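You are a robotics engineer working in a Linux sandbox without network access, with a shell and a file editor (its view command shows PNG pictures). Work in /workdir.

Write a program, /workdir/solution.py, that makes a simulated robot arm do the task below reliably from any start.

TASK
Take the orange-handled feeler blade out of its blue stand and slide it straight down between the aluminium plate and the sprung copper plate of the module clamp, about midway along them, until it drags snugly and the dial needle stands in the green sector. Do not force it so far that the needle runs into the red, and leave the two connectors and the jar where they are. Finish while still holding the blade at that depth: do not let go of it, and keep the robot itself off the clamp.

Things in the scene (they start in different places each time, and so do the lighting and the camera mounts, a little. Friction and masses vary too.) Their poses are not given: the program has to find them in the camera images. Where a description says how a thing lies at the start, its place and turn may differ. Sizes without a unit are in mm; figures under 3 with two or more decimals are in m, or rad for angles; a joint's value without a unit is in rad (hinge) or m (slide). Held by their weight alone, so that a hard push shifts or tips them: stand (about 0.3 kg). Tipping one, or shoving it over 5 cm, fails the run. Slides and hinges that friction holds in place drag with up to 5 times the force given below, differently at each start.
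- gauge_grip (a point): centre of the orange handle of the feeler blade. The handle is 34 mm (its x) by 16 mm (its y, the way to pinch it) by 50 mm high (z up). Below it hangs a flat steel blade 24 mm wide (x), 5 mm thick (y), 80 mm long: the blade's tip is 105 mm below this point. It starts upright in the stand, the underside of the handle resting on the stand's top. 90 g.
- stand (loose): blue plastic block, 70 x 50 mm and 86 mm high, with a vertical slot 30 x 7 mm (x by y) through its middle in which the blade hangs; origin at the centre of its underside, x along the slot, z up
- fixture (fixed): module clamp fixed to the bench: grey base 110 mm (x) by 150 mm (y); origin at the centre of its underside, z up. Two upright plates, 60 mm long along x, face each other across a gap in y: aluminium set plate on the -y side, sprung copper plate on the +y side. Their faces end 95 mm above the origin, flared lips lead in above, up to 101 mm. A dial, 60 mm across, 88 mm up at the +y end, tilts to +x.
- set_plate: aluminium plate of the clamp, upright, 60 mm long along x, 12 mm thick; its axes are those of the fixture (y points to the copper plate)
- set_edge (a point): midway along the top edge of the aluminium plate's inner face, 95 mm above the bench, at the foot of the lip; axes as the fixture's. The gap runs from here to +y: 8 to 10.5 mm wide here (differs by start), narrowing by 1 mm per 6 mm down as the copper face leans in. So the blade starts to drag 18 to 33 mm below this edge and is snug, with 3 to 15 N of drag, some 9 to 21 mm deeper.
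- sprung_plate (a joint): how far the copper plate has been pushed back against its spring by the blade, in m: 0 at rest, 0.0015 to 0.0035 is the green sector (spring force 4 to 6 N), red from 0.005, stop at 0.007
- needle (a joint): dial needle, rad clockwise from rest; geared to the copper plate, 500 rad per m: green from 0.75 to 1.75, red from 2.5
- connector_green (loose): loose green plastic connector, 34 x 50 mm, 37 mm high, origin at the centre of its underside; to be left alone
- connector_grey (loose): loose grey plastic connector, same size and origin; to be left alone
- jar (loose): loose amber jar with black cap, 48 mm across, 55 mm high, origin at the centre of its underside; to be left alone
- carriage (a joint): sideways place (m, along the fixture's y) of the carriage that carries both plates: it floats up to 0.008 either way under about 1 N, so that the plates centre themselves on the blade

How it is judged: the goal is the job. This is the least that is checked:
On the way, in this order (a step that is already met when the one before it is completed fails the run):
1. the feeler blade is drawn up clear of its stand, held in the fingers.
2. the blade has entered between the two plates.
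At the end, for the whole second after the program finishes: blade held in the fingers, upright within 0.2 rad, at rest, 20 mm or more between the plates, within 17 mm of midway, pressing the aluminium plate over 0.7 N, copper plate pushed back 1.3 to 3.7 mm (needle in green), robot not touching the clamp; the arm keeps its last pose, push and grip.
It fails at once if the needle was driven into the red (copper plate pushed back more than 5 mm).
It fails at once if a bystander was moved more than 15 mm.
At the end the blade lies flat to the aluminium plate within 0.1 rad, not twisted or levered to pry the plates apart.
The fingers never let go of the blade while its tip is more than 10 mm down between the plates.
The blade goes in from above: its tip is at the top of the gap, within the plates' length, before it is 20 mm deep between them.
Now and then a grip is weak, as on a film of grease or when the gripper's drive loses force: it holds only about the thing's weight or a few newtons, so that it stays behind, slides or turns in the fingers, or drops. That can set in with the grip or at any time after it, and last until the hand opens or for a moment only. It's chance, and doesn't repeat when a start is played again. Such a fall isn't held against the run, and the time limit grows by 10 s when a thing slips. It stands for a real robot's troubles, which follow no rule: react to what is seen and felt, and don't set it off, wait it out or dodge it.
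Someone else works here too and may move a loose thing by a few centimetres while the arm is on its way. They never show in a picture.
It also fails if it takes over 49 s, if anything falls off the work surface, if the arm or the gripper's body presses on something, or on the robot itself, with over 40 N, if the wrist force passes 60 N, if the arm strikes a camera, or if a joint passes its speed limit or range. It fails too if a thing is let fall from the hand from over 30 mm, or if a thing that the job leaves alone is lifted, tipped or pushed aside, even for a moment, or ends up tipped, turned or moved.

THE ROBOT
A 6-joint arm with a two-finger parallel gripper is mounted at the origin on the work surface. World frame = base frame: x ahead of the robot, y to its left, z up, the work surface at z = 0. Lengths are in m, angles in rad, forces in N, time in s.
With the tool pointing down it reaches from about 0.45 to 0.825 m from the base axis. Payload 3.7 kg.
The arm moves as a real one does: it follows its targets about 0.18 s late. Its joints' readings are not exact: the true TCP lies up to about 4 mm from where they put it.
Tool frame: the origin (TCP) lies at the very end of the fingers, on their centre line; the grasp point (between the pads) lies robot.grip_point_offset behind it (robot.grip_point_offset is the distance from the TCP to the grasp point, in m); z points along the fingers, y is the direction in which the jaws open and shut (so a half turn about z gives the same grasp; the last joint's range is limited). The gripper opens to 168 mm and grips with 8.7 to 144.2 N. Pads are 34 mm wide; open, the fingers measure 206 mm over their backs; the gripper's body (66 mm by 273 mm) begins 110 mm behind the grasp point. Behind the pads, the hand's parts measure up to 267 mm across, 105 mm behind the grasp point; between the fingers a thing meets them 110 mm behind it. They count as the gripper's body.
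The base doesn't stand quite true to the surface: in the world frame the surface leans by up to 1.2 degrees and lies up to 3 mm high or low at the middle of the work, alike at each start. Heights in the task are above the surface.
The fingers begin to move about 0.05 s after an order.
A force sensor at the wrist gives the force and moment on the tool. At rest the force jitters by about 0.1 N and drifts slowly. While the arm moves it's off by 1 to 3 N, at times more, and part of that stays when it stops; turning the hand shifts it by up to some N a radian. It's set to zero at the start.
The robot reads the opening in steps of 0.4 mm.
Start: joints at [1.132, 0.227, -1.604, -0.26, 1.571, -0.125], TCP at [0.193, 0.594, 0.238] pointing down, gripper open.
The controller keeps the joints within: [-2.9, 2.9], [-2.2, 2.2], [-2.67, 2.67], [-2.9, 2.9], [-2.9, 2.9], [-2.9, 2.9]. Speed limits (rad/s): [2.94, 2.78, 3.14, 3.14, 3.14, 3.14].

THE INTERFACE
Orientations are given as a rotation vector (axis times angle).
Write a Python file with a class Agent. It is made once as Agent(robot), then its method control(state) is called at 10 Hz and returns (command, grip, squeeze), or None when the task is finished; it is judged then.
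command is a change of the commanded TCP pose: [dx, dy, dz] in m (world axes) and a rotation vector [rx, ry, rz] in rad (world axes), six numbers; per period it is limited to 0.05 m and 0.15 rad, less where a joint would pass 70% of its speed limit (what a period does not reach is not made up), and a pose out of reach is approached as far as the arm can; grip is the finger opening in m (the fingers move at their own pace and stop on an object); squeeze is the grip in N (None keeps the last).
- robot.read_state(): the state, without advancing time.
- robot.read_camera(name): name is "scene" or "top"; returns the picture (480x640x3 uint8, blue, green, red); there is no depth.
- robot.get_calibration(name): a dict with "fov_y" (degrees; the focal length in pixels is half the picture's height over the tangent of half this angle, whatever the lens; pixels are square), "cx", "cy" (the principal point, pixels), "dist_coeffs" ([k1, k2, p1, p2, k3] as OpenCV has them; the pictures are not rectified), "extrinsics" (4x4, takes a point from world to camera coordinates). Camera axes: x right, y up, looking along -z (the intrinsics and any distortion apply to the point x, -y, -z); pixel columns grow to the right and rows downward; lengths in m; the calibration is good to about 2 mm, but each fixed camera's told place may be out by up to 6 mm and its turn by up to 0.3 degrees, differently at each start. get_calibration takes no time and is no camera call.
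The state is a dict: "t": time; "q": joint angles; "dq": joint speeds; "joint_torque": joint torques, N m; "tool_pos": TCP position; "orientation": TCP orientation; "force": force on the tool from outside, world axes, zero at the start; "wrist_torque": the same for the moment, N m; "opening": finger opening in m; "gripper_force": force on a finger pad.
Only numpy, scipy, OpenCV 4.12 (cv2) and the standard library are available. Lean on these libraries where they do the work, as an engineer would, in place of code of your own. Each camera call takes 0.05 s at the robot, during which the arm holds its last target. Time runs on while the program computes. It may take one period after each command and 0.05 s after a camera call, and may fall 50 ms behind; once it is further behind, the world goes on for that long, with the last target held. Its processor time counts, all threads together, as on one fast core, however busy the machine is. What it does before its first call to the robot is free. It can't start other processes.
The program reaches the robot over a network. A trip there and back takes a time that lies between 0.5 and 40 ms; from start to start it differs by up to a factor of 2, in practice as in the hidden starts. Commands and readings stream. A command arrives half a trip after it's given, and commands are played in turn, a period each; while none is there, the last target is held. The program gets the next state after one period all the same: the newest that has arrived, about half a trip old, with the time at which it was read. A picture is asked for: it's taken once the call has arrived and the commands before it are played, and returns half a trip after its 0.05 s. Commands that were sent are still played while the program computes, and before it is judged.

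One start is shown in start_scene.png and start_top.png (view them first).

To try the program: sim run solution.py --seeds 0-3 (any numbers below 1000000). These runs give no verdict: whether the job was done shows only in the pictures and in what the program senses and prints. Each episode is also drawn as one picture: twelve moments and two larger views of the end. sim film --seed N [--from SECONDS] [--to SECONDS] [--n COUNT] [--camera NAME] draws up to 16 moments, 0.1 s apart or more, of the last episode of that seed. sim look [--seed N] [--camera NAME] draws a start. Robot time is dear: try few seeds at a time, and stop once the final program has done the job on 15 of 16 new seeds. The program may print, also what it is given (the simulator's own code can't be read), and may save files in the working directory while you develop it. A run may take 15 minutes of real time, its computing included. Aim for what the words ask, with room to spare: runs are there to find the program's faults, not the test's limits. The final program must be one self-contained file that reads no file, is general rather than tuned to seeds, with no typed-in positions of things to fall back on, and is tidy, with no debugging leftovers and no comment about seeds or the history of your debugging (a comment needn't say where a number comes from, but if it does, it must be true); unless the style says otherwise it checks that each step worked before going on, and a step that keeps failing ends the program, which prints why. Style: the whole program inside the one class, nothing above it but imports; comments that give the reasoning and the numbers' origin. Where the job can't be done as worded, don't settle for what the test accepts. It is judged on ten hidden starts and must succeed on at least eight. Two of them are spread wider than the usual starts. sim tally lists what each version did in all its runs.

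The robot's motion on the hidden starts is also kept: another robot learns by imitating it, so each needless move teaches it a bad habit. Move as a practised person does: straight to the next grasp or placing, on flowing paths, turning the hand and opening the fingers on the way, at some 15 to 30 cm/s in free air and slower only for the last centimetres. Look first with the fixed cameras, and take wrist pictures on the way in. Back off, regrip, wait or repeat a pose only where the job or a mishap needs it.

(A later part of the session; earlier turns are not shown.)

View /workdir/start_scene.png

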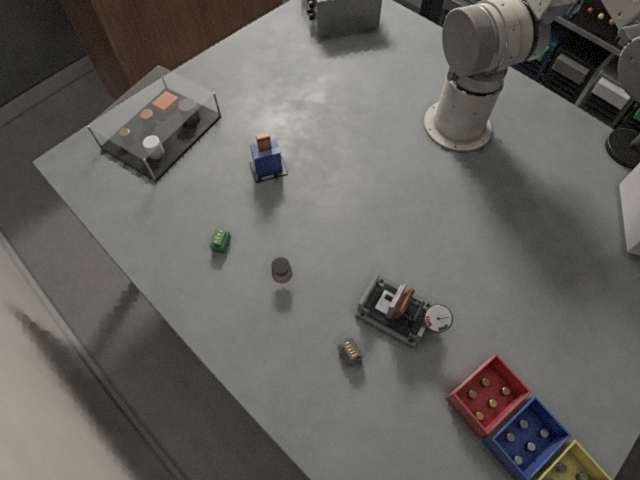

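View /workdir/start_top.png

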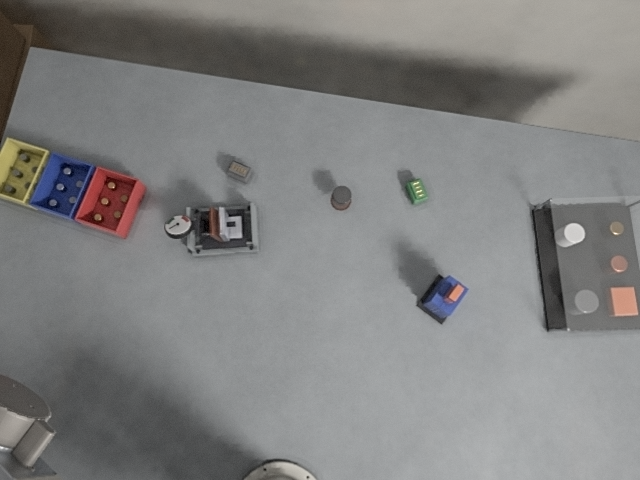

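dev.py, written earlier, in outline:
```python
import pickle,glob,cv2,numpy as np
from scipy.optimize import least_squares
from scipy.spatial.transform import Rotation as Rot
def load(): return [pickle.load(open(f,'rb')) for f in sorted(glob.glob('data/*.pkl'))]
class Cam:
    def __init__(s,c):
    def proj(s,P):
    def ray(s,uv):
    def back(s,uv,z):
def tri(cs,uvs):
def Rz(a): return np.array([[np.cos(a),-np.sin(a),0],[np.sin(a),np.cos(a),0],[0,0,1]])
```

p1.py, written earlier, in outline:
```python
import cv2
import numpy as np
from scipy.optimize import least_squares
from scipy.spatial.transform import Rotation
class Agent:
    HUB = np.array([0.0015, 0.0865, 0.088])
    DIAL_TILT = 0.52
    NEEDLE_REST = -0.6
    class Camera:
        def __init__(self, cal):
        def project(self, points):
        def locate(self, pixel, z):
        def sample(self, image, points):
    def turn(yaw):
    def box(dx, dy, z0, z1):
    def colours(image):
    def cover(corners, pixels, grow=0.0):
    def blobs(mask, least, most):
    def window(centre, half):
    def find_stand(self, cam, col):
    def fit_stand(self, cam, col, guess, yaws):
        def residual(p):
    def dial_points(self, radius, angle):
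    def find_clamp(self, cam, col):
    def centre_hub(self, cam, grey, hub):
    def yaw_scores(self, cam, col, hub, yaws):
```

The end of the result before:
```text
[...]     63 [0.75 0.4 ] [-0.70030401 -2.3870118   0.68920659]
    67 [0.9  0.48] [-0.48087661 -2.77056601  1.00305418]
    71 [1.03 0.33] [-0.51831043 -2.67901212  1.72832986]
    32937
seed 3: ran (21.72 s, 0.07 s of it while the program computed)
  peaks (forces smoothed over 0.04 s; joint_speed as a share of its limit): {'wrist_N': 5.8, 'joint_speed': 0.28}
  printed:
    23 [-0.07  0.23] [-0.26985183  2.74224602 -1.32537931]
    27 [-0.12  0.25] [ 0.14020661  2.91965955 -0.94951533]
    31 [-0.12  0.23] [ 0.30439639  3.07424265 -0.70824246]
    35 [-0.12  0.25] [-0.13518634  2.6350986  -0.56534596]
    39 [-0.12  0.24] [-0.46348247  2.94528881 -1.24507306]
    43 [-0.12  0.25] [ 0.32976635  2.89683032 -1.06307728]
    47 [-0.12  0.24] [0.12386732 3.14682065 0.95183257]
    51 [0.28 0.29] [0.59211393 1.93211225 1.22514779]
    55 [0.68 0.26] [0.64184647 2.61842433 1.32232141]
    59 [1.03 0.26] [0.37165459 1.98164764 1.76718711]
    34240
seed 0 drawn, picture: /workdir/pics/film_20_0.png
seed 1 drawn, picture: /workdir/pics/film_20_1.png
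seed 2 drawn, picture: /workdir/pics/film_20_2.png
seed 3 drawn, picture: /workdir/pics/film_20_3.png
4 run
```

```bash
cd /workdir; cat > v1.py <<'E'
from dev import *
from p1 import Agent
R={'scene':[],'top':[]}
for id in (33532,31791,32937,34240):
  L=pickle.load(open(f'log/p_{id}.pkl','rb'))
  for n in R:
    c=Cam(L['cal'][n]);o=[]
    for m,tag,st,im in L['im']:
        if m==n and tag in('near','around','closed','lifted','over','end'):
            u=c.proj(st['tool_pos']-[0,0,.02]); p=cv2.getRectSubPix(im,(110,130),tuple(np.round(u)-.5)); o.append(cv2.resize((255*(p/255)**.7).astype(np.uint8),None,fx=3,fy=3,interpolation=cv2.INTER_CUBIC))
    R[n].append(np.hstack(o))
for n in R: cv2.imwrite(f'pics/v_{n}.png',np.vstack(R[n]))
for id in (33532,32937):
  L=pickle.load(open(f'log/p_{id}.pkl','rb'))
  for tag,s,c in L['st'][36::2]: print(tag,'%.2f'%s['t'],(s['tool_pos']*1e3).round(1),((s['tool_pos']-c)*1e3).round(1),(s['force']@Rz(L['fy'])).round(2),(s['wrist_torque']@Rz(L['fy'])).round(3),'%.4f %.1f'%(s['opening'],s['gripper_force']))
E
python3 v1.py
```

View /workdir/pics/v_scene.png

View /workdir/pics/v_top.png

View /workdir/pics/film_20_0.png

```text
 3.78 [ 567.6 -189.5  193.3] [ 8.8 22.5  2.1] [ 2.33 -1.65  0.72] [-0.093 -0.07  -0.02 ] 0.0550 0.0
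 3.98 [ 557.9 -214.4  191.9] [ 6.2 14.3  1.7] [ 1.22 -1.11  0.53] [-0.07  -0.045 -0.017] 0.0550 0.0
 4.18 [ 551.7 -228.6  191.2] [2.6 5.7 1.2] [ 2.35 -1.8  -0.4 ] [-0.079 -0.052 -0.023] 0.0550 0.0
 4.38 [ 549.8 -232.8  191. ] [0.7 1.5 1. ] [ 1.54 -0.94 -0.74] [-0.042 -0.055 -0.022] 0.0550 0.0
 4.58 [ 549.6 -233.2  190.9] [0.5 1.1 0.9] [ 1.98 -0.51 -0.49] [ 0.002 -0.056 -0.017] 0.0550 0.0
above 4.88 [ 549.9 -234.   190.3] [ 0.7  0.3 10.3] [ 2.05 -0.75  0.9 ] [ 0.001 -0.046 -0.021] 0.0550 0.0
above 5.08 [ 549.8 -234.   177.3] [ 0.6  0.3 17.3] [ 1.93 -0.65 -0.55] [ 0.005 -0.044 -0.018] 0.0550 0.0
above 5.28 [ 548.8 -233.5  157.8] [-0.3  0.8  7.8] [ 2.61 -0.85 -1.46] [-0.008 -0.074 -0.021] 0.0550 0.0
above 5.48 [ 549.1 -233.7  151.3] [-0.1  0.6  1.3] [ 2.01 -0.86 -0.45] [-0.004 -0.065 -0.011] 0.0550 0.0
above 5.68 [ 549.6 -234.   151.5] [0.4 0.3 1.5] [ 2.09 -0.66  0.  ] [-0.018 -0.057 -0.022] 0.0550 0.0
near 5.99 [ 549.7 -234.   150.4] [0.6 0.3 7.2] [2.13 0.01 0.57] [-0.006 -0.049 -0.024] 0.0550 0.0
near 6.19 [ 549.7 -234.   141.2] [ 0.5  0.3 14.2] [ 2.18 -1.32  0.67] [-0.011 -0.064 -0.025] 0.0550 0.0
near 6.39 [ 549.2 -233.7  124.2] [ 0.   0.6 13.4] [ 2.1  -0.98 -0.44] [-0.005 -0.074 -0.028] 0.0550 0.0
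near 6.59 [ 548.9 -233.6  109.7] [-0.2  0.7  5.7] [ 1.79 -0.84 -1.14] [-0.003 -0.061 -0.019] 0.0550 0.0
near 6.79 [ 549.2 -233.8  105.4] [0.1 0.5 1.4] [ 1.69 -0.57 -0.53] [-0.004 -0.046 -0.012] 0.0550 0.0
near 6.99 [ 549.6 -234.   105.6] [0.5 0.3 1.6] [ 1.77 -0.23 -0.  ] [ 0.005 -0.045 -0.012] 0.0550 0.0
around 7.29 [ 549.4 -233.9  105. ] [0.3 0.4 1. ] [ 1.67 -0.18 -0.38] [ 0.005 -0.06  -0.017] 0.0381 0.0
around 7.49 [ 549.4 -233.9  104.9] [0.2 0.5 0.9] [ 2.11 -0.32 -0.32] [ 0.012 -0.117 -0.014] 0.0157 49.8
around 7.69 [ 549.4 -233.9  104.9] [0.2 0.5 0.9] [2.39 0.04 0.04] [ 0.027 -0.127 -0.026] 0.0157 49.8
around 7.89 [ 549.4 -233.9  104.9] [0.2 0.5 0.9] [ 2.31 -0.17  0.05] [ 0.019 -0.114 -0.014] 0.0157 49.8
around 8.09 [ 549.4 -233.9  104.9] [0.2 0.5 0.9] [ 2.2  -0.06  0.08] [ 0.025 -0.124 -0.011] 0.0157 49.8
around 8.29 [ 549.4 -233.9  104.9] [0.2 0.5 0.9] [ 2.22 -0.09 -0.05] [ 0.034 -0.122 -0.02 ] 0.0157 49.8
closed 8.60 [ 548.9 -233.6  104.9] [-0.3  0.7 -6.5] [ 2.86 -0.83 -0.96] [-0.023 -0.189 -0.028] 0.0157 49.8
closed 8.80 [ 548.3 -233.5  114.8] [ -0.8   0.8 -16.9] [ 2.4  -0.13 -2.43] [-0.007 -0.088 -0.017] 0.0157 49.8
closed 9.00 [ 549.3 -234.   138. ] [  0.2   0.3 -21.5] [ 1.57 -0.95 -0.81] [ 0.182  0.073 -0.01 ] 0.0157 49.8
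closed 9.20 [ 549.6 -234.2  165.8] [  0.4   0.1 -21.4] [ 2.09 -0.65 -1.74] [ 0.218  0.104 -0.025] 0.0157 49.8
closed 9.40 [ 549.8 -234.4  192.6] [  0.7  -0.1 -15. ] [ 1.04 -1.48  0.4 ] [-0.038 -0.057 -0.025] 0.0157 49.8
closed 9.60 [ 549.8 -234.4  210.4] [ 0.7 -0.  -4.6] [ 2.95 -0.95  0.84] [-0.01  -0.041 -0.024] 0.0157 49.8
closed 9.80 [ 549.3 -234.   214.9] [ 0.1  0.3 -0.1] [ 2.07 -0.71 -0.94] [-0.021 -0.074 -0.02 ] 0.0157 49.8
closed 10.00 [ 549.1 -233.9  215.1] [-0.1  0.4  0.1] [ 2.11 -0.88 -1.04] [-0.03  -0.07  -0.008] 0.0157 49.8
lifted 10.30 [ 549.5 -233.2  215.9] [-1.9 -6.6  0.9] [ 2.37 -1.67 -0.82] [-0.1   -0.068 -0.025] 0.0157 49.8
lifted 10.50 [ 553.  -222.3  216.4] [ -4.4 -18.1   1.4] [ 2.44 -1.98 -0.15] [-0.132 -0.067 -0.012] 0.0157 49.8
lifted 10.70 [ 559.1 -197.3  216.1] [ -5.8 -28.3   1.1] [ 3.82 -1.87  0.68] [-0.098 -0.086 -0.014] 0.0157 49.8
lifted 10.90 [ 566.5 -160.7  216.1] [ -4.7 -36.2   1.1] [ 3.98 -1.88 -1.54] [-0.074 -0.123 -0.019] 0.0157 49.8
lifted 11.10 [ 572.3 -115.4  216.2] [ -1.8 -40.2   1.2] [ 3.33 -2.76 -1.79] [-0.068 -0.11  -0.027] 0.0157 49.8
lifted 11.30 [574.5 -66.1 216.2] [  1.7 -39.8   1.2] [ 2.25 -2.59 -0.24] [-0.014 -0.098 -0.026] 0.0157 49.8
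lifted 11.50 [572.7 -18.  216.3] [  4.5 -35.3   1.3] [ 2.82 -1.65 -3.74] [ 0.005 -0.082 -0.025] 0.0157 49.8
lifted 11.70 [567.7  23.9 216.3] [  5.5 -27.2   1.3] [ 2.33 -2.22 -0.45] [ 0.018 -0.054 -0.034] 0.0157 49.8
lifted 11.90 [561.7  55.8 216.4] [  4.5 -16.7   1.4] [ 3.31 -1.5  -1.2 ] [ 0.015 -0.047 -0.038] 0.0157 49.8
lifted 12.10 [557.2  75.  216.4] [ 1.9 -4.9  1.4] [ 2.13 -1.26 -1.41] [ 0.042 -0.009 -0.032] 0.0157 49.8
lifted 12.30 [555.7  79.8 216.1] [ 0.5 -0.1  1.1] [ 1.94 -1.62 -1.18] [-0.033 -0.056 -0.033] 0.0157 49.8
lifted 12.50 [555.6  79.7 215.9] [ 0.3 -0.1  0.9] [ 2.6  -1.81 -0.79] [-0.068 -0.075 -0.027] 0.0157 49.8
down 12.81 [555.6  80.2 215.6] [0.3 0.3 2.6] [ 2.69 -1.26 -0.88] [-0.061 -0.085 -0.034] 0.0157 49.8
down 13.01 [555.6  80.3 214.3] [0.4 0.4 3.3] [ 3.26 -2.24 -0.61] [-0.06  -0.09  -0.039] 0.0157 49.8
down 13.21 [555.5  80.3 211.6] [0.2 0.4 2.6] [ 2.91 -2.14 -0.86] [-0.074 -0.084 -0.035] 0.0157 49.8
down 13.41 [555.5  80.3 209.6] [0.2 0.4 2.6] [ 2.29 -2.09 -0.91] [-0.06  -0.052 -0.022] 0.0157 49.8
down 13.61 [555.5  80.3 207.6] [0.2 0.4 2.6] [ 2.6  -1.91 -0.95] [-0.067 -0.075 -0.038] 0.0157 49.8
down 13.81 [555.5  80.3 205.6] [0.2 0.4 2.6] [ 2.51 -2.17 -0.77] [-0.06  -0.089 -0.032] 0.0157 49.8
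down 14.01 [555.5  80.3 203.6] [0.2 0.4 2.6] [ 2.27 -1.86 -0.59] [-0.063 -0.079 -0.027] 0.0157 49.8
down 14.21 [555.5  80.3 201.6] [0.2 0.4 2.6] [ 2.67 -1.89 -0.66] [-0.06  -0.08  -0.019] 0.0157 49.8
down 14.41 [555.5  80.3 199.6] [0.2 0.4 2.6] [ 2.98 -2.13 -0.83] [-0.068 -0.086 -0.026] 0.0157 49.8
down 14.61 [555.5  80.3 197.6] [0.2 0.4 2.6] [ 2.84 -2.32 -0.9 ] [-0.082 -0.083 -0.03 ] 0.0157 49.8
down 14.81 [555.5  80.3 195.6] [0.2 0.4 2.6] [ 2.82 -1.65 -0.63] [-0.051 -0.082 -0.034] 0.0157 49.8
down 15.01 [555.5  80.3 193.6] [0.2 0.4 2.6] [ 2.37 -2.18 -1.  ] [-0.072 -0.083 -0.026] 0.0157 49.8
down 15.26 [555.5  80.3 191.5] [0.2 0.4 2.5] [ 2.51 -2.25 -0.79] [-0.076 -0.083 -0.027] 0.0157 49.8
down 15.46 [555.5  80.3 189.6] [0.2 0.4 2.6] [ 2.56 -1.78 -0.74] [-0.069 -0.056 -0.029] 0.0157 49.8
down 15.71 [555.5  80.3 187.5] [0.2 0.4 2.5] [ 3.27 -1.45 -0.53] [-0.059 -0.099 -0.037] 0.0157 49.8
down 15.91 [555.5  80.3 185.6] [0.2 0.4 2.6] [ 2.33 -1.41 -1.22] [-0.066 -0.076 -0.033] 0.0157 49.8
down 16.16 [555.5  80.2 183.5] [0.2 0.3 2.5] [ 2.46 -2.21 -0.8 ] [-0.225 -0.072 -0.023] 0.0157 49.8
down 16.36 [555.5  80.1 181.6] [0.2 0.2 2.6] [ 2.58 -3.65 -0.18] [-0.6   -0.063 -0.026] 0.0157 49.8
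down 16.62 [555.5  80.  179.5] [0.2 0.1 2.5] [ 2.64 -4.3  -0.  ] [-0.96  -0.062 -0.044] 0.0157 49.9
down 16.82 [555.5  80.  177.6] [0.2 0.1 2.6] [ 2.81 -4.13 -0.16] [-0.98  -0.09  -0.041] 0.0157 49.9
down 17.07 [555.5  80.1 175.5] [0.2 0.2 2.5] [ 2.91 -4.64  0.31] [-0.981 -0.075 -0.027] 0.0157 49.9
down 17.27 [555.5  80.2 173.6] [0.2 0.3 2.6] [ 2.77 -4.59 -0.  ] [-0.985 -0.098 -0.038] 0.0157 49.9
down 17.52 [555.5  80.3 171.5] [0.2 0.4 2.5] [ 2.66 -4.74 -0.5 ] [-1.003 -0.075 -0.027] 0.0157 49.9
down 17.72 [555.5  80.3 169.6] [0.2 0.4 2.6] [ 1.7  -4.15 -0.24] [-0.974 -0.063 -0.031] 0.0157 49.9
down 17.98 [555.5  80.3 167.5] [0.2 0.4 2.5] [ 2.3  -4.14  0.47] [-0.982 -0.055 -0.023] 0.0157 49.9
down 18.18 [555.5  80.3 165.6] [0.2 0.4 2.6] [ 2.87 -4.29 -0.32] [-0.982 -0.104 -0.035] 0.0157 49.9
down 18.43 [555.5  80.4 163.5] [0.2 0.5 2.5] [ 2.5  -4.61  0.47] [-0.986 -0.067 -0.037] 0.0157 49.9
down 18.62 [555.5  80.3 161.6] [0.2 0.5 2.6] [ 2.2  -4.06 -0.42] [-0.978 -0.085 -0.039] 0.0157 49.9
down 18.88 [555.5  80.4 159.5] [0.3 0.5 2.5] [ 2.55 -4.29  0.24] [-0.995 -0.059 -0.02 ] 0.0157 49.9
down 19.07 [555.6  80.4 157.6] [0.3 0.5 2.6] [ 2.92 -4.72  0.42] [-0.974 -0.11  -0.034] 0.0157 49.9
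down 19.32 [555.6  80.4 155.5] [0.3 0.5 2.5] [ 2.48 -4.11  0.64] [-0.942 -0.068 -0.012] 0.0157 49.9
down 19.52 [555.6  80.4 153.6] [0.3 0.5 2.6] [ 2.92 -4.03  1.27] [-0.905 -0.083 -0.009] 0.0157 49.9
down 19.78 [555.6  80.4 151.5] [0.3 0.5 2.5] [ 2.76 -3.56  1.84] [-0.869 -0.065 -0.012] 0.0157 49.9
down 19.98 [555.6  80.4 149.6] [0.3 0.5 2.6] [ 2.71 -3.87  2.13] [-0.848 -0.089 -0.006] 0.0157 49.9
down 20.23 [555.5  80.4 148. ] [0.2 0.5 1. ] [ 2.62 -3.02  1.87] [-0.668 -0.072 -0.003] 0.0157 49.9
down 20.43 [555.5  80.4 148. ] [0.2 0.5 1. ] [ 2.54 -3.18  2.01] [-0.708  0.011 -0.005] 0.0157 49.9
down 20.63 [555.5  80.4 148. ] [0.2 0.5 1. ] [ 2.58 -3.21  1.76] [-0.704 -0.011 -0.004] 0.0157 49.9
down 20.83 [555.5  80.4 147.9] [0.2 0.5 0.9] [ 2.52 -3.18  2.24] [-0.697 -0.004 -0.008] 0.0157 49.9
down 21.03 [555.5  80.4 147.9] [0.2 0.5 0.9] [ 2.58 -3.04  1.96] [-0.705 -0.011 -0.008] 0.0157 49.9
down 21.23 [555.5  80.4 147.9] [0.2 0.5 0.9] [ 2.63 -2.98  1.98] [-0.711 -0.017 -0.009] 0.0157 49.9
 3.78 [495.1 -28.5 193.5] [ 5.  16.9  2.3] [-1.55 -0.4   0.54] [-0.046 -0.01  -0.012] 0.0550 0.0
 3.98 [489.9 -46.7 192. ] [ 3.5 10.9  1.7] [ 0.15  0.05 -0.37] [-0.044  0.007 -0.004] 0.0550 0.0
 4.18 [486.6 -57.2 191.2] [1.5 4.4 1.2] [-1.77 -1.28  0.48] [-0.049 -0.01  -0.01 ] 0.0550 0.0
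 4.38 [485.5 -60.4 190.9] [0.4 1.2 0.9] [ 0.02 -0.52  0.23] [-0.007  0.006  0.002] 0.0550 0.0
 4.58 [485.3 -60.8 190.9] [0.3 0.9 0.9] [-0.08  0.03  0.58] [0.013 0.008 0.011] 0.0550 0.0
above 4.88 [485.8 -61.2 190.2] [ 0.8  0.4 10.2] [ 0.46 -0.52  1.5 ] [-0.001  0.018 -0.008] 0.0550 0.0
above 5.08 [485.7 -61.3 177.1] [ 0.7  0.3 17.1] [-0.04 -0.49 -0.92] [ 0.023  0.009 -0.002] 0.0550 0.0
above 5.28 [484.6 -61.  158.1] [-0.4  0.6  8.1] [-0.51 -0.49 -0.81] [ 0.02   0.002 -0.008] 0.0550 0.0
above 5.48 [484.9 -61.1 151.3] [-0.2  0.5  1.3] [-0.93 -0.37 -0.43] [ 0.008  0.001 -0.008] 0.0550 0.0
above 5.68 [485.5 -61.3 151.6] [0.5 0.4 1.6] [-0.52 -0.79  0.12] [ 0.02   0.002 -0.007] 0.0550 0.0
near 5.99 [485.7 -61.3 150.4] [0.6 0.3 7.1] [-0.72 -0.57  0.68] [ 0.02   0.002 -0.013] 0.0550 0.0
near 6.19 [485.7 -61.3 141.2] [ 0.6  0.3 14.2] [-0.69 -0.82  0.66] [ 0.013 -0.005 -0.012] 0.0550 0.0
near 6.39 [485.1 -61.1 124.2] [ 0.   0.5 13.4] [-0.81 -0.37 -1.19] [ 0.01  -0.007 -0.011] 0.0550 0.0
near 6.59 [484.5 -61.  109.5] [-0.5  0.7  5.5] [-0.48 -0.86 -0.97] [ 0.028  0.    -0.016] 0.0550 0.0
near 6.79 [485.  -61.1 105.3] [-0.   0.5  1.3] [ 0.06 -0.28 -0.49] [ 0.018  0.004 -0.006] 0.0550 0.0
near 6.99 [485.6 -61.3 105.6] [0.5 0.3 1.6] [-0.45 -0.58  0.31] [ 0.017  0.002 -0.011] 0.0550 0.0
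around 7.30 [485.3 -61.2 105. ] [0.3 0.4 1. ] [-0.7  -0.59  0.18] [ 0.02  -0.01  -0.007] 0.0381 0.0
around 7.50 [485.3 -61.2 105. ] [0.3 0.4 1. ] [-0.85 -0.18 -0.96] [ 0.053 -0.019 -0.009] 0.0161 48.8
around 7.70 [485.2 -61.2 104.8] [0.2 0.4 0.8] [-0.74 -0.4  -1.45] [ 0.032 -0.011 -0.017] 0.0161 17.1
around 7.90 [485.2 -61.2 104.8] [0.2 0.4 0.8] [-1.   -0.72 -1.59] [ 0.029 -0.001 -0.024] 0.0161 15.9
around 8.10 [485.2 -61.2 104.8] [0.2 0.4 0.8] [-0.69 -0.81 -1.25] [ 0.021 -0.012 -0.006] 0.0161 15.9
around 8.30 [485.2 -61.2 104.8] [0.2 0.4 0.8] [-0.82 -0.62 -1.3 ] [ 0.018  0.003 -0.008] 0.0161 15.9
closed 8.60 [484.2 -60.9 104.6] [-0.9  0.8 -6.9] [-0.08 -0.81 -2.27] [ 0.019 -0.05  -0.003] 0.0161 15.9
closed 8.80 [484.4 -60.9 115.2] [ -0.7   0.7 -16.5] [ 0.16 -0.93 -1.15] [ 0.025 -0.018  0.005] 0.0161 15.9
closed 9.00 [485.2 -61.2 137.7] [  0.2   0.5 -21.8] [-1.82 -0.64 -1.68] [ 0.186  0.014 -0.007] 0.0161 15.9
closed 9.20 [485.7 -61.3 165.6] [  0.6   0.3 -21.7] [ 0.03  0.84 -3.01] [ 0.24   0.034 -0.02 ] 0.0161 15.9
closed 9.40 [486.  -61.4 192.2] [  0.9   0.2 -15.3] [-0.48 -0.18 -0.17] [ 0.033  0.015 -0.006] 0.0161 15.9
closed 9.60 [485.9 -61.4 210.3] [ 0.9  0.2 -4.7] [ 0.13 -1.3  -0.73] [ 0.022  0.015 -0.026] 0.0161 15.9
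closed 9.80 [485.3 -61.2 214.9] [ 0.2  0.4 -0.1] [-0.42 -0.76 -1.09] [ 0.009  0.004 -0.018] 0.0161 15.9
closed 10.00 [485.  -61.1 215.2] [-0.   0.5  0.2] [-0.62 -0.7  -1.4 ] [ 0.016 -0.007 -0.005] 0.0161 15.9
lifted 10.31 [485.9 -60.9 216.4] [-3.2 -3.6  1.4] [-0.19 -1.35 -1.61] [-0.049  0.042 -0.007] 0.0161 15.9
lifted 10.51 [491.6 -54.6 216.5] [ -9.1 -10.2   1.5] [-0.76 -1.2  -0.94] [-0.065  0.031 -0.009] 0.0161 15.9
lifted 10.71 [504.4 -39.7 216. ] [-13.7 -16.8   1. ] [-0.12  0.09 -1.3 ] [-0.058  0.025  0.001] 0.0161 15.9
lifted 10.91 [522.2 -17.  215.8] [-16.4 -23.1   0.8] [-0.43 -1.81 -0.39] [-0.045  0.008 -0.011] 0.0161 15.9
lifted 11.11 [542.6  12.9 215.6] [-16.8 -27.9   0.6] [-2.58 -1.27 -0.48] [-0.028 -0.011 -0.011] 0.0161 15.9
lifted 11.31 [563.3  48.1 215.8] [-14.5 -30.    0.8] [-0.94 -1.72 -0.93] [ 0.012 -0.045 -0.017] 0.0161 15.9
lifted 11.51 [580.8  85.2 215.5] [-11.4 -28.6   0.5] [-0.47 -0.08 -1.45] [ 0.032 -0.024 -0.01 ] 0.0161 15.9
lifted 11.71 [594.3 120.  215.2] [ -7.9 -23.5   0.2] [-0.61  0.49 -0.9 ] [ 0.072 -0.016 -0.013] 0.0161 15.9
lifted 11.91 [603.2 148.1 215. ] [ -4.6 -15.1  -0. ] [-0.26  0.24 -0.75] [ 0.109  0.009 -0.004] 0.0161 15.9
lifted 12.11 [608.  164.5 215.5] [-1.5 -5.5  0.5] [-0.9   0.27 -1.65] [ 0.114 -0.005 -0.016] 0.0161 15.9
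lifted 12.31 [609.5 169.4 216. ] [ 0.  -0.6  1. ] [-0.18 -0.53 -1.3 ] [ 0.041 -0.001  0.   ] 0.0161 15.9
lifted 12.51 [609.8 169.8 216.3] [ 0.3 -0.2  1.3] [-0.24 -1.04 -1.02] [0.    0.002 0.001] 0.0161 15.9
down 12.81 [609.8 170.3 215.7] [0.3 0.3 2.7] [-0.87 -1.   -1.09] [-0.004  0.033 -0.005] 0.0161 15.9
down 13.01 [610.  170.4 214. ] [0.5 0.4 3. ] [-0.59 -0.58 -1.36] [ 0.001  0.012 -0.011] 0.0161 15.9
down 13.21 [609.8 170.4 211.6] [0.3 0.4 2.6] [-0.66 -0.96 -1.26] [ 0.003 -0.008 -0.009] 0.0161 15.9
down 13.41 [609.7 170.4 209.6] [0.2 0.4 2.6] [-0.59 -1.01 -1.24] [ 0.01   0.003 -0.006] 0.0161 15.9
down 13.61 [609.7 170.4 207.6] [0.2 0.4 2.6] [-0.61 -0.99 -1.19] [0.006 0.007 0.001] 0.0161 15.9
down 13.81 [609.7 170.4 205.6] [0.2 0.4 2.6] [-0.36 -0.63 -1.11] [0.007 0.003 0.005] 0.0161 15.9
down 14.01 [609.7 170.4 203.6] [0.2 0.4 2.6] [-0.76 -1.04 -1.4 ] [ 0.004 -0.004 -0.013] 0.0161 15.9
down 14.21 [609.7 170.4 201.6] [0.2 0.4 2.6] [-0.54 -0.57 -1.17] [0.001 0.004 0.   ] 0.0161 15.9
down 14.41 [609.7 170.4 199.6] [0.2 0.4 2.6] [-0.3  -0.63 -0.87] [-0.001  0.013 -0.008] 0.0161 15.9
down 14.61 [609.7 170.4 197.6] [0.2 0.4 2.6] [-0.49 -0.16 -0.88] [-0.003  0.011 -0.009] 0.0161 15.9
down 14.81 [609.7 170.4 195.6] [0.2 0.4 2.6] [-0.78 -0.94 -1.08] [-0.112  0.013  0.   ] 0.0161 15.9
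down 15.01 [609.8 170.4 193.7] [0.3 0.4 2.7] [-0.85 -1.95  0.53] [-0.514  0.01  -0.005] 0.0161 15.9
down 15.27 [609.8 170.4 191.5] [0.3 0.4 2.5] [-0.9  -2.14  0.26] [-0.513  0.018  0.006] 0.0161 15.9
down 15.47 [609.9 170.4 189.8] [0.4 0.4 2.8] [-0.57 -1.87  2.27] [-0.491 -0.007 -0.004] 0.0161 15.9
down 15.72 [609.5 170.3 187.2] [0.  0.3 2.2] [-0.37 -2.04 -0.56] [-0.487  0.005 -0.003] 0.0161 15.9
down 15.92 [609.7 170.3 185.4] [0.2 0.3 2.4] [-1.12 -1.22 -0.26] [-0.506  0.004 -0.01 ] 0.0161 15.9
down 16.17 [609.7 170.4 183.5] [0.2 0.3 2.5] [-0.77 -2.02 -0.36] [-0.506  0.012 -0.007] 0.0161 15.9
down 16.37 [609.7 170.4 181.6] [0.2 0.3 2.6] [-0.36 -2.02 -0.41] [-0.495  0.01  -0.006] 0.0161 15.9
down 16.62 [609.7 170.4 179.5] [0.2 0.4 2.5] [-0.91 -1.67 -0.65] [-0.498  0.006 -0.009] 0.0161 15.9
down 16.82 [609.7 170.4 177.6] [0.2 0.4 2.6] [-1.01 -2.42 -0.51] [-0.494 -0.003 -0.007] 0.0161 15.9
down 17.07 [609.7 170.4 175.5] [0.2 0.4 2.5] [-0.3  -1.91 -0.57] [-0.488  0.02  -0.004] 0.0161 15.9
down 17.27 [609.7 170.4 173.6] [0.2 0.4 2.6] [-0.48 -1.86 -0.67] [-0.48   0.002  0.   ] 0.0161 15.9
down 17.52 [609.7 170.4 171.5] [0.2 0.4 2.5] [-0.64 -1.86 -0.92] [-0.488  0.013 -0.01 ] 0.0161 15.9
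down 17.73 [609.7 170.5 169.6] [0.2 0.5 2.6] [-0.68 -2.22 -0.71] [-0.495  0.004  0.007] 0.0161 15.9
down 17.98 [609.7 170.5 167.5] [0.2 0.5 2.5] [-0.82 -1.95 -0.22] [-0.548  0.011 -0.   ] 0.0161 15.9
down 18.18 [609.7 170.5 165.6] [0.2 0.5 2.6] [-0.15 -2.38 -0.06] [-0.718  0.007 -0.001] 0.0161 15.9
down 18.43 [609.7 170.5 163.5] [0.2 0.5 2.5] [-0.75 -2.35  0.4 ] [-0.788  0.029 -0.   ] 0.0161 15.9
down 18.63 [609.8 170.5 161.6] [0.3 0.5 2.6] [-0.7  -2.52 -0.09] [-0.787  0.015 -0.01 ] 0.0161 15.9
down 18.88 [609.8 170.5 159.5] [0.3 0.5 2.5] [-0.54 -2.45  0.06] [-0.801  0.02  -0.006] 0.0161 15.9
down 19.08 [609.8 170.5 157.6] [0.3 0.5 2.6] [-0.72 -2.84  0.22] [-0.788 -0.008 -0.012] 0.0161 15.9
down 19.34 [609.8 170.5 155.5] [0.3 0.5 2.5] [-0.47 -2.7   0.79] [-0.793  0.025 -0.012] 0.0161 15.9
down 19.54 [609.8 170.5 153.6] [0.3 0.5 2.6] [-0.7  -2.39  0.69] [-0.779 -0.007 -0.028] 0.0161 15.9
down 19.79 [609.8 170.5 151.5] [0.3 0.5 2.5] [-0.63 -2.56  1.31] [-0.782  0.022 -0.013] 0.0161 15.9
down 19.99 [609.8 170.5 149.6] [0.3 0.5 2.6] [-0.48 -2.77  1.  ] [-0.78  0.01 -0.03] 0.0161 15.9
down 20.24 [609.8 170.5 147.5] [0.3 0.5 2.5] [-0.62 -2.63  1.07] [-0.773 -0.011 -0.033] 0.0161 15.9
down 20.44 [609.7 170.5 145.6] [0.2 0.5 2.6] [-0.52 -2.68  1.73] [-0.786 -0.005 -0.024] 0.0161 15.9
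down 20.70 [609.6 170.5 143.9] [0.1 0.4 0.9] [-0.54 -2.55  1.17] [-0.784  0.014 -0.025] 0.0161 15.9
down 20.90 [609.7 170.5 143.9] [0.2 0.4 0.9] [-0.68 -3.04  1.04] [-0.797  0.034 -0.014] 0.0161 15.9
down 21.10 [609.7 170.5 143.9] [0.2 0.5 0.9] [-0.57 -2.6   0.75] [-0.812  0.046 -0.018] 0.0161 15.9
down 21.30 [609.7 170.5 143.9] [0.2 0.4 0.9] [-0.87 -2.68  0.57] [-0.806  0.047 -0.019] 0.0161 15.9
down 21.50 [609.7 170.5 143.9] [0.2 0.4 0.9] [-0.64 -2.65  0.53] [-0.804  0.047 -0.014] 0.0161 15.9
down 21.70 [609.7 170.5 143.9] [0.2 0.5 0.9] [-0.66 -2.79  0.56] [-0.803  0.053 -0.035] 0.0161 15.9
```

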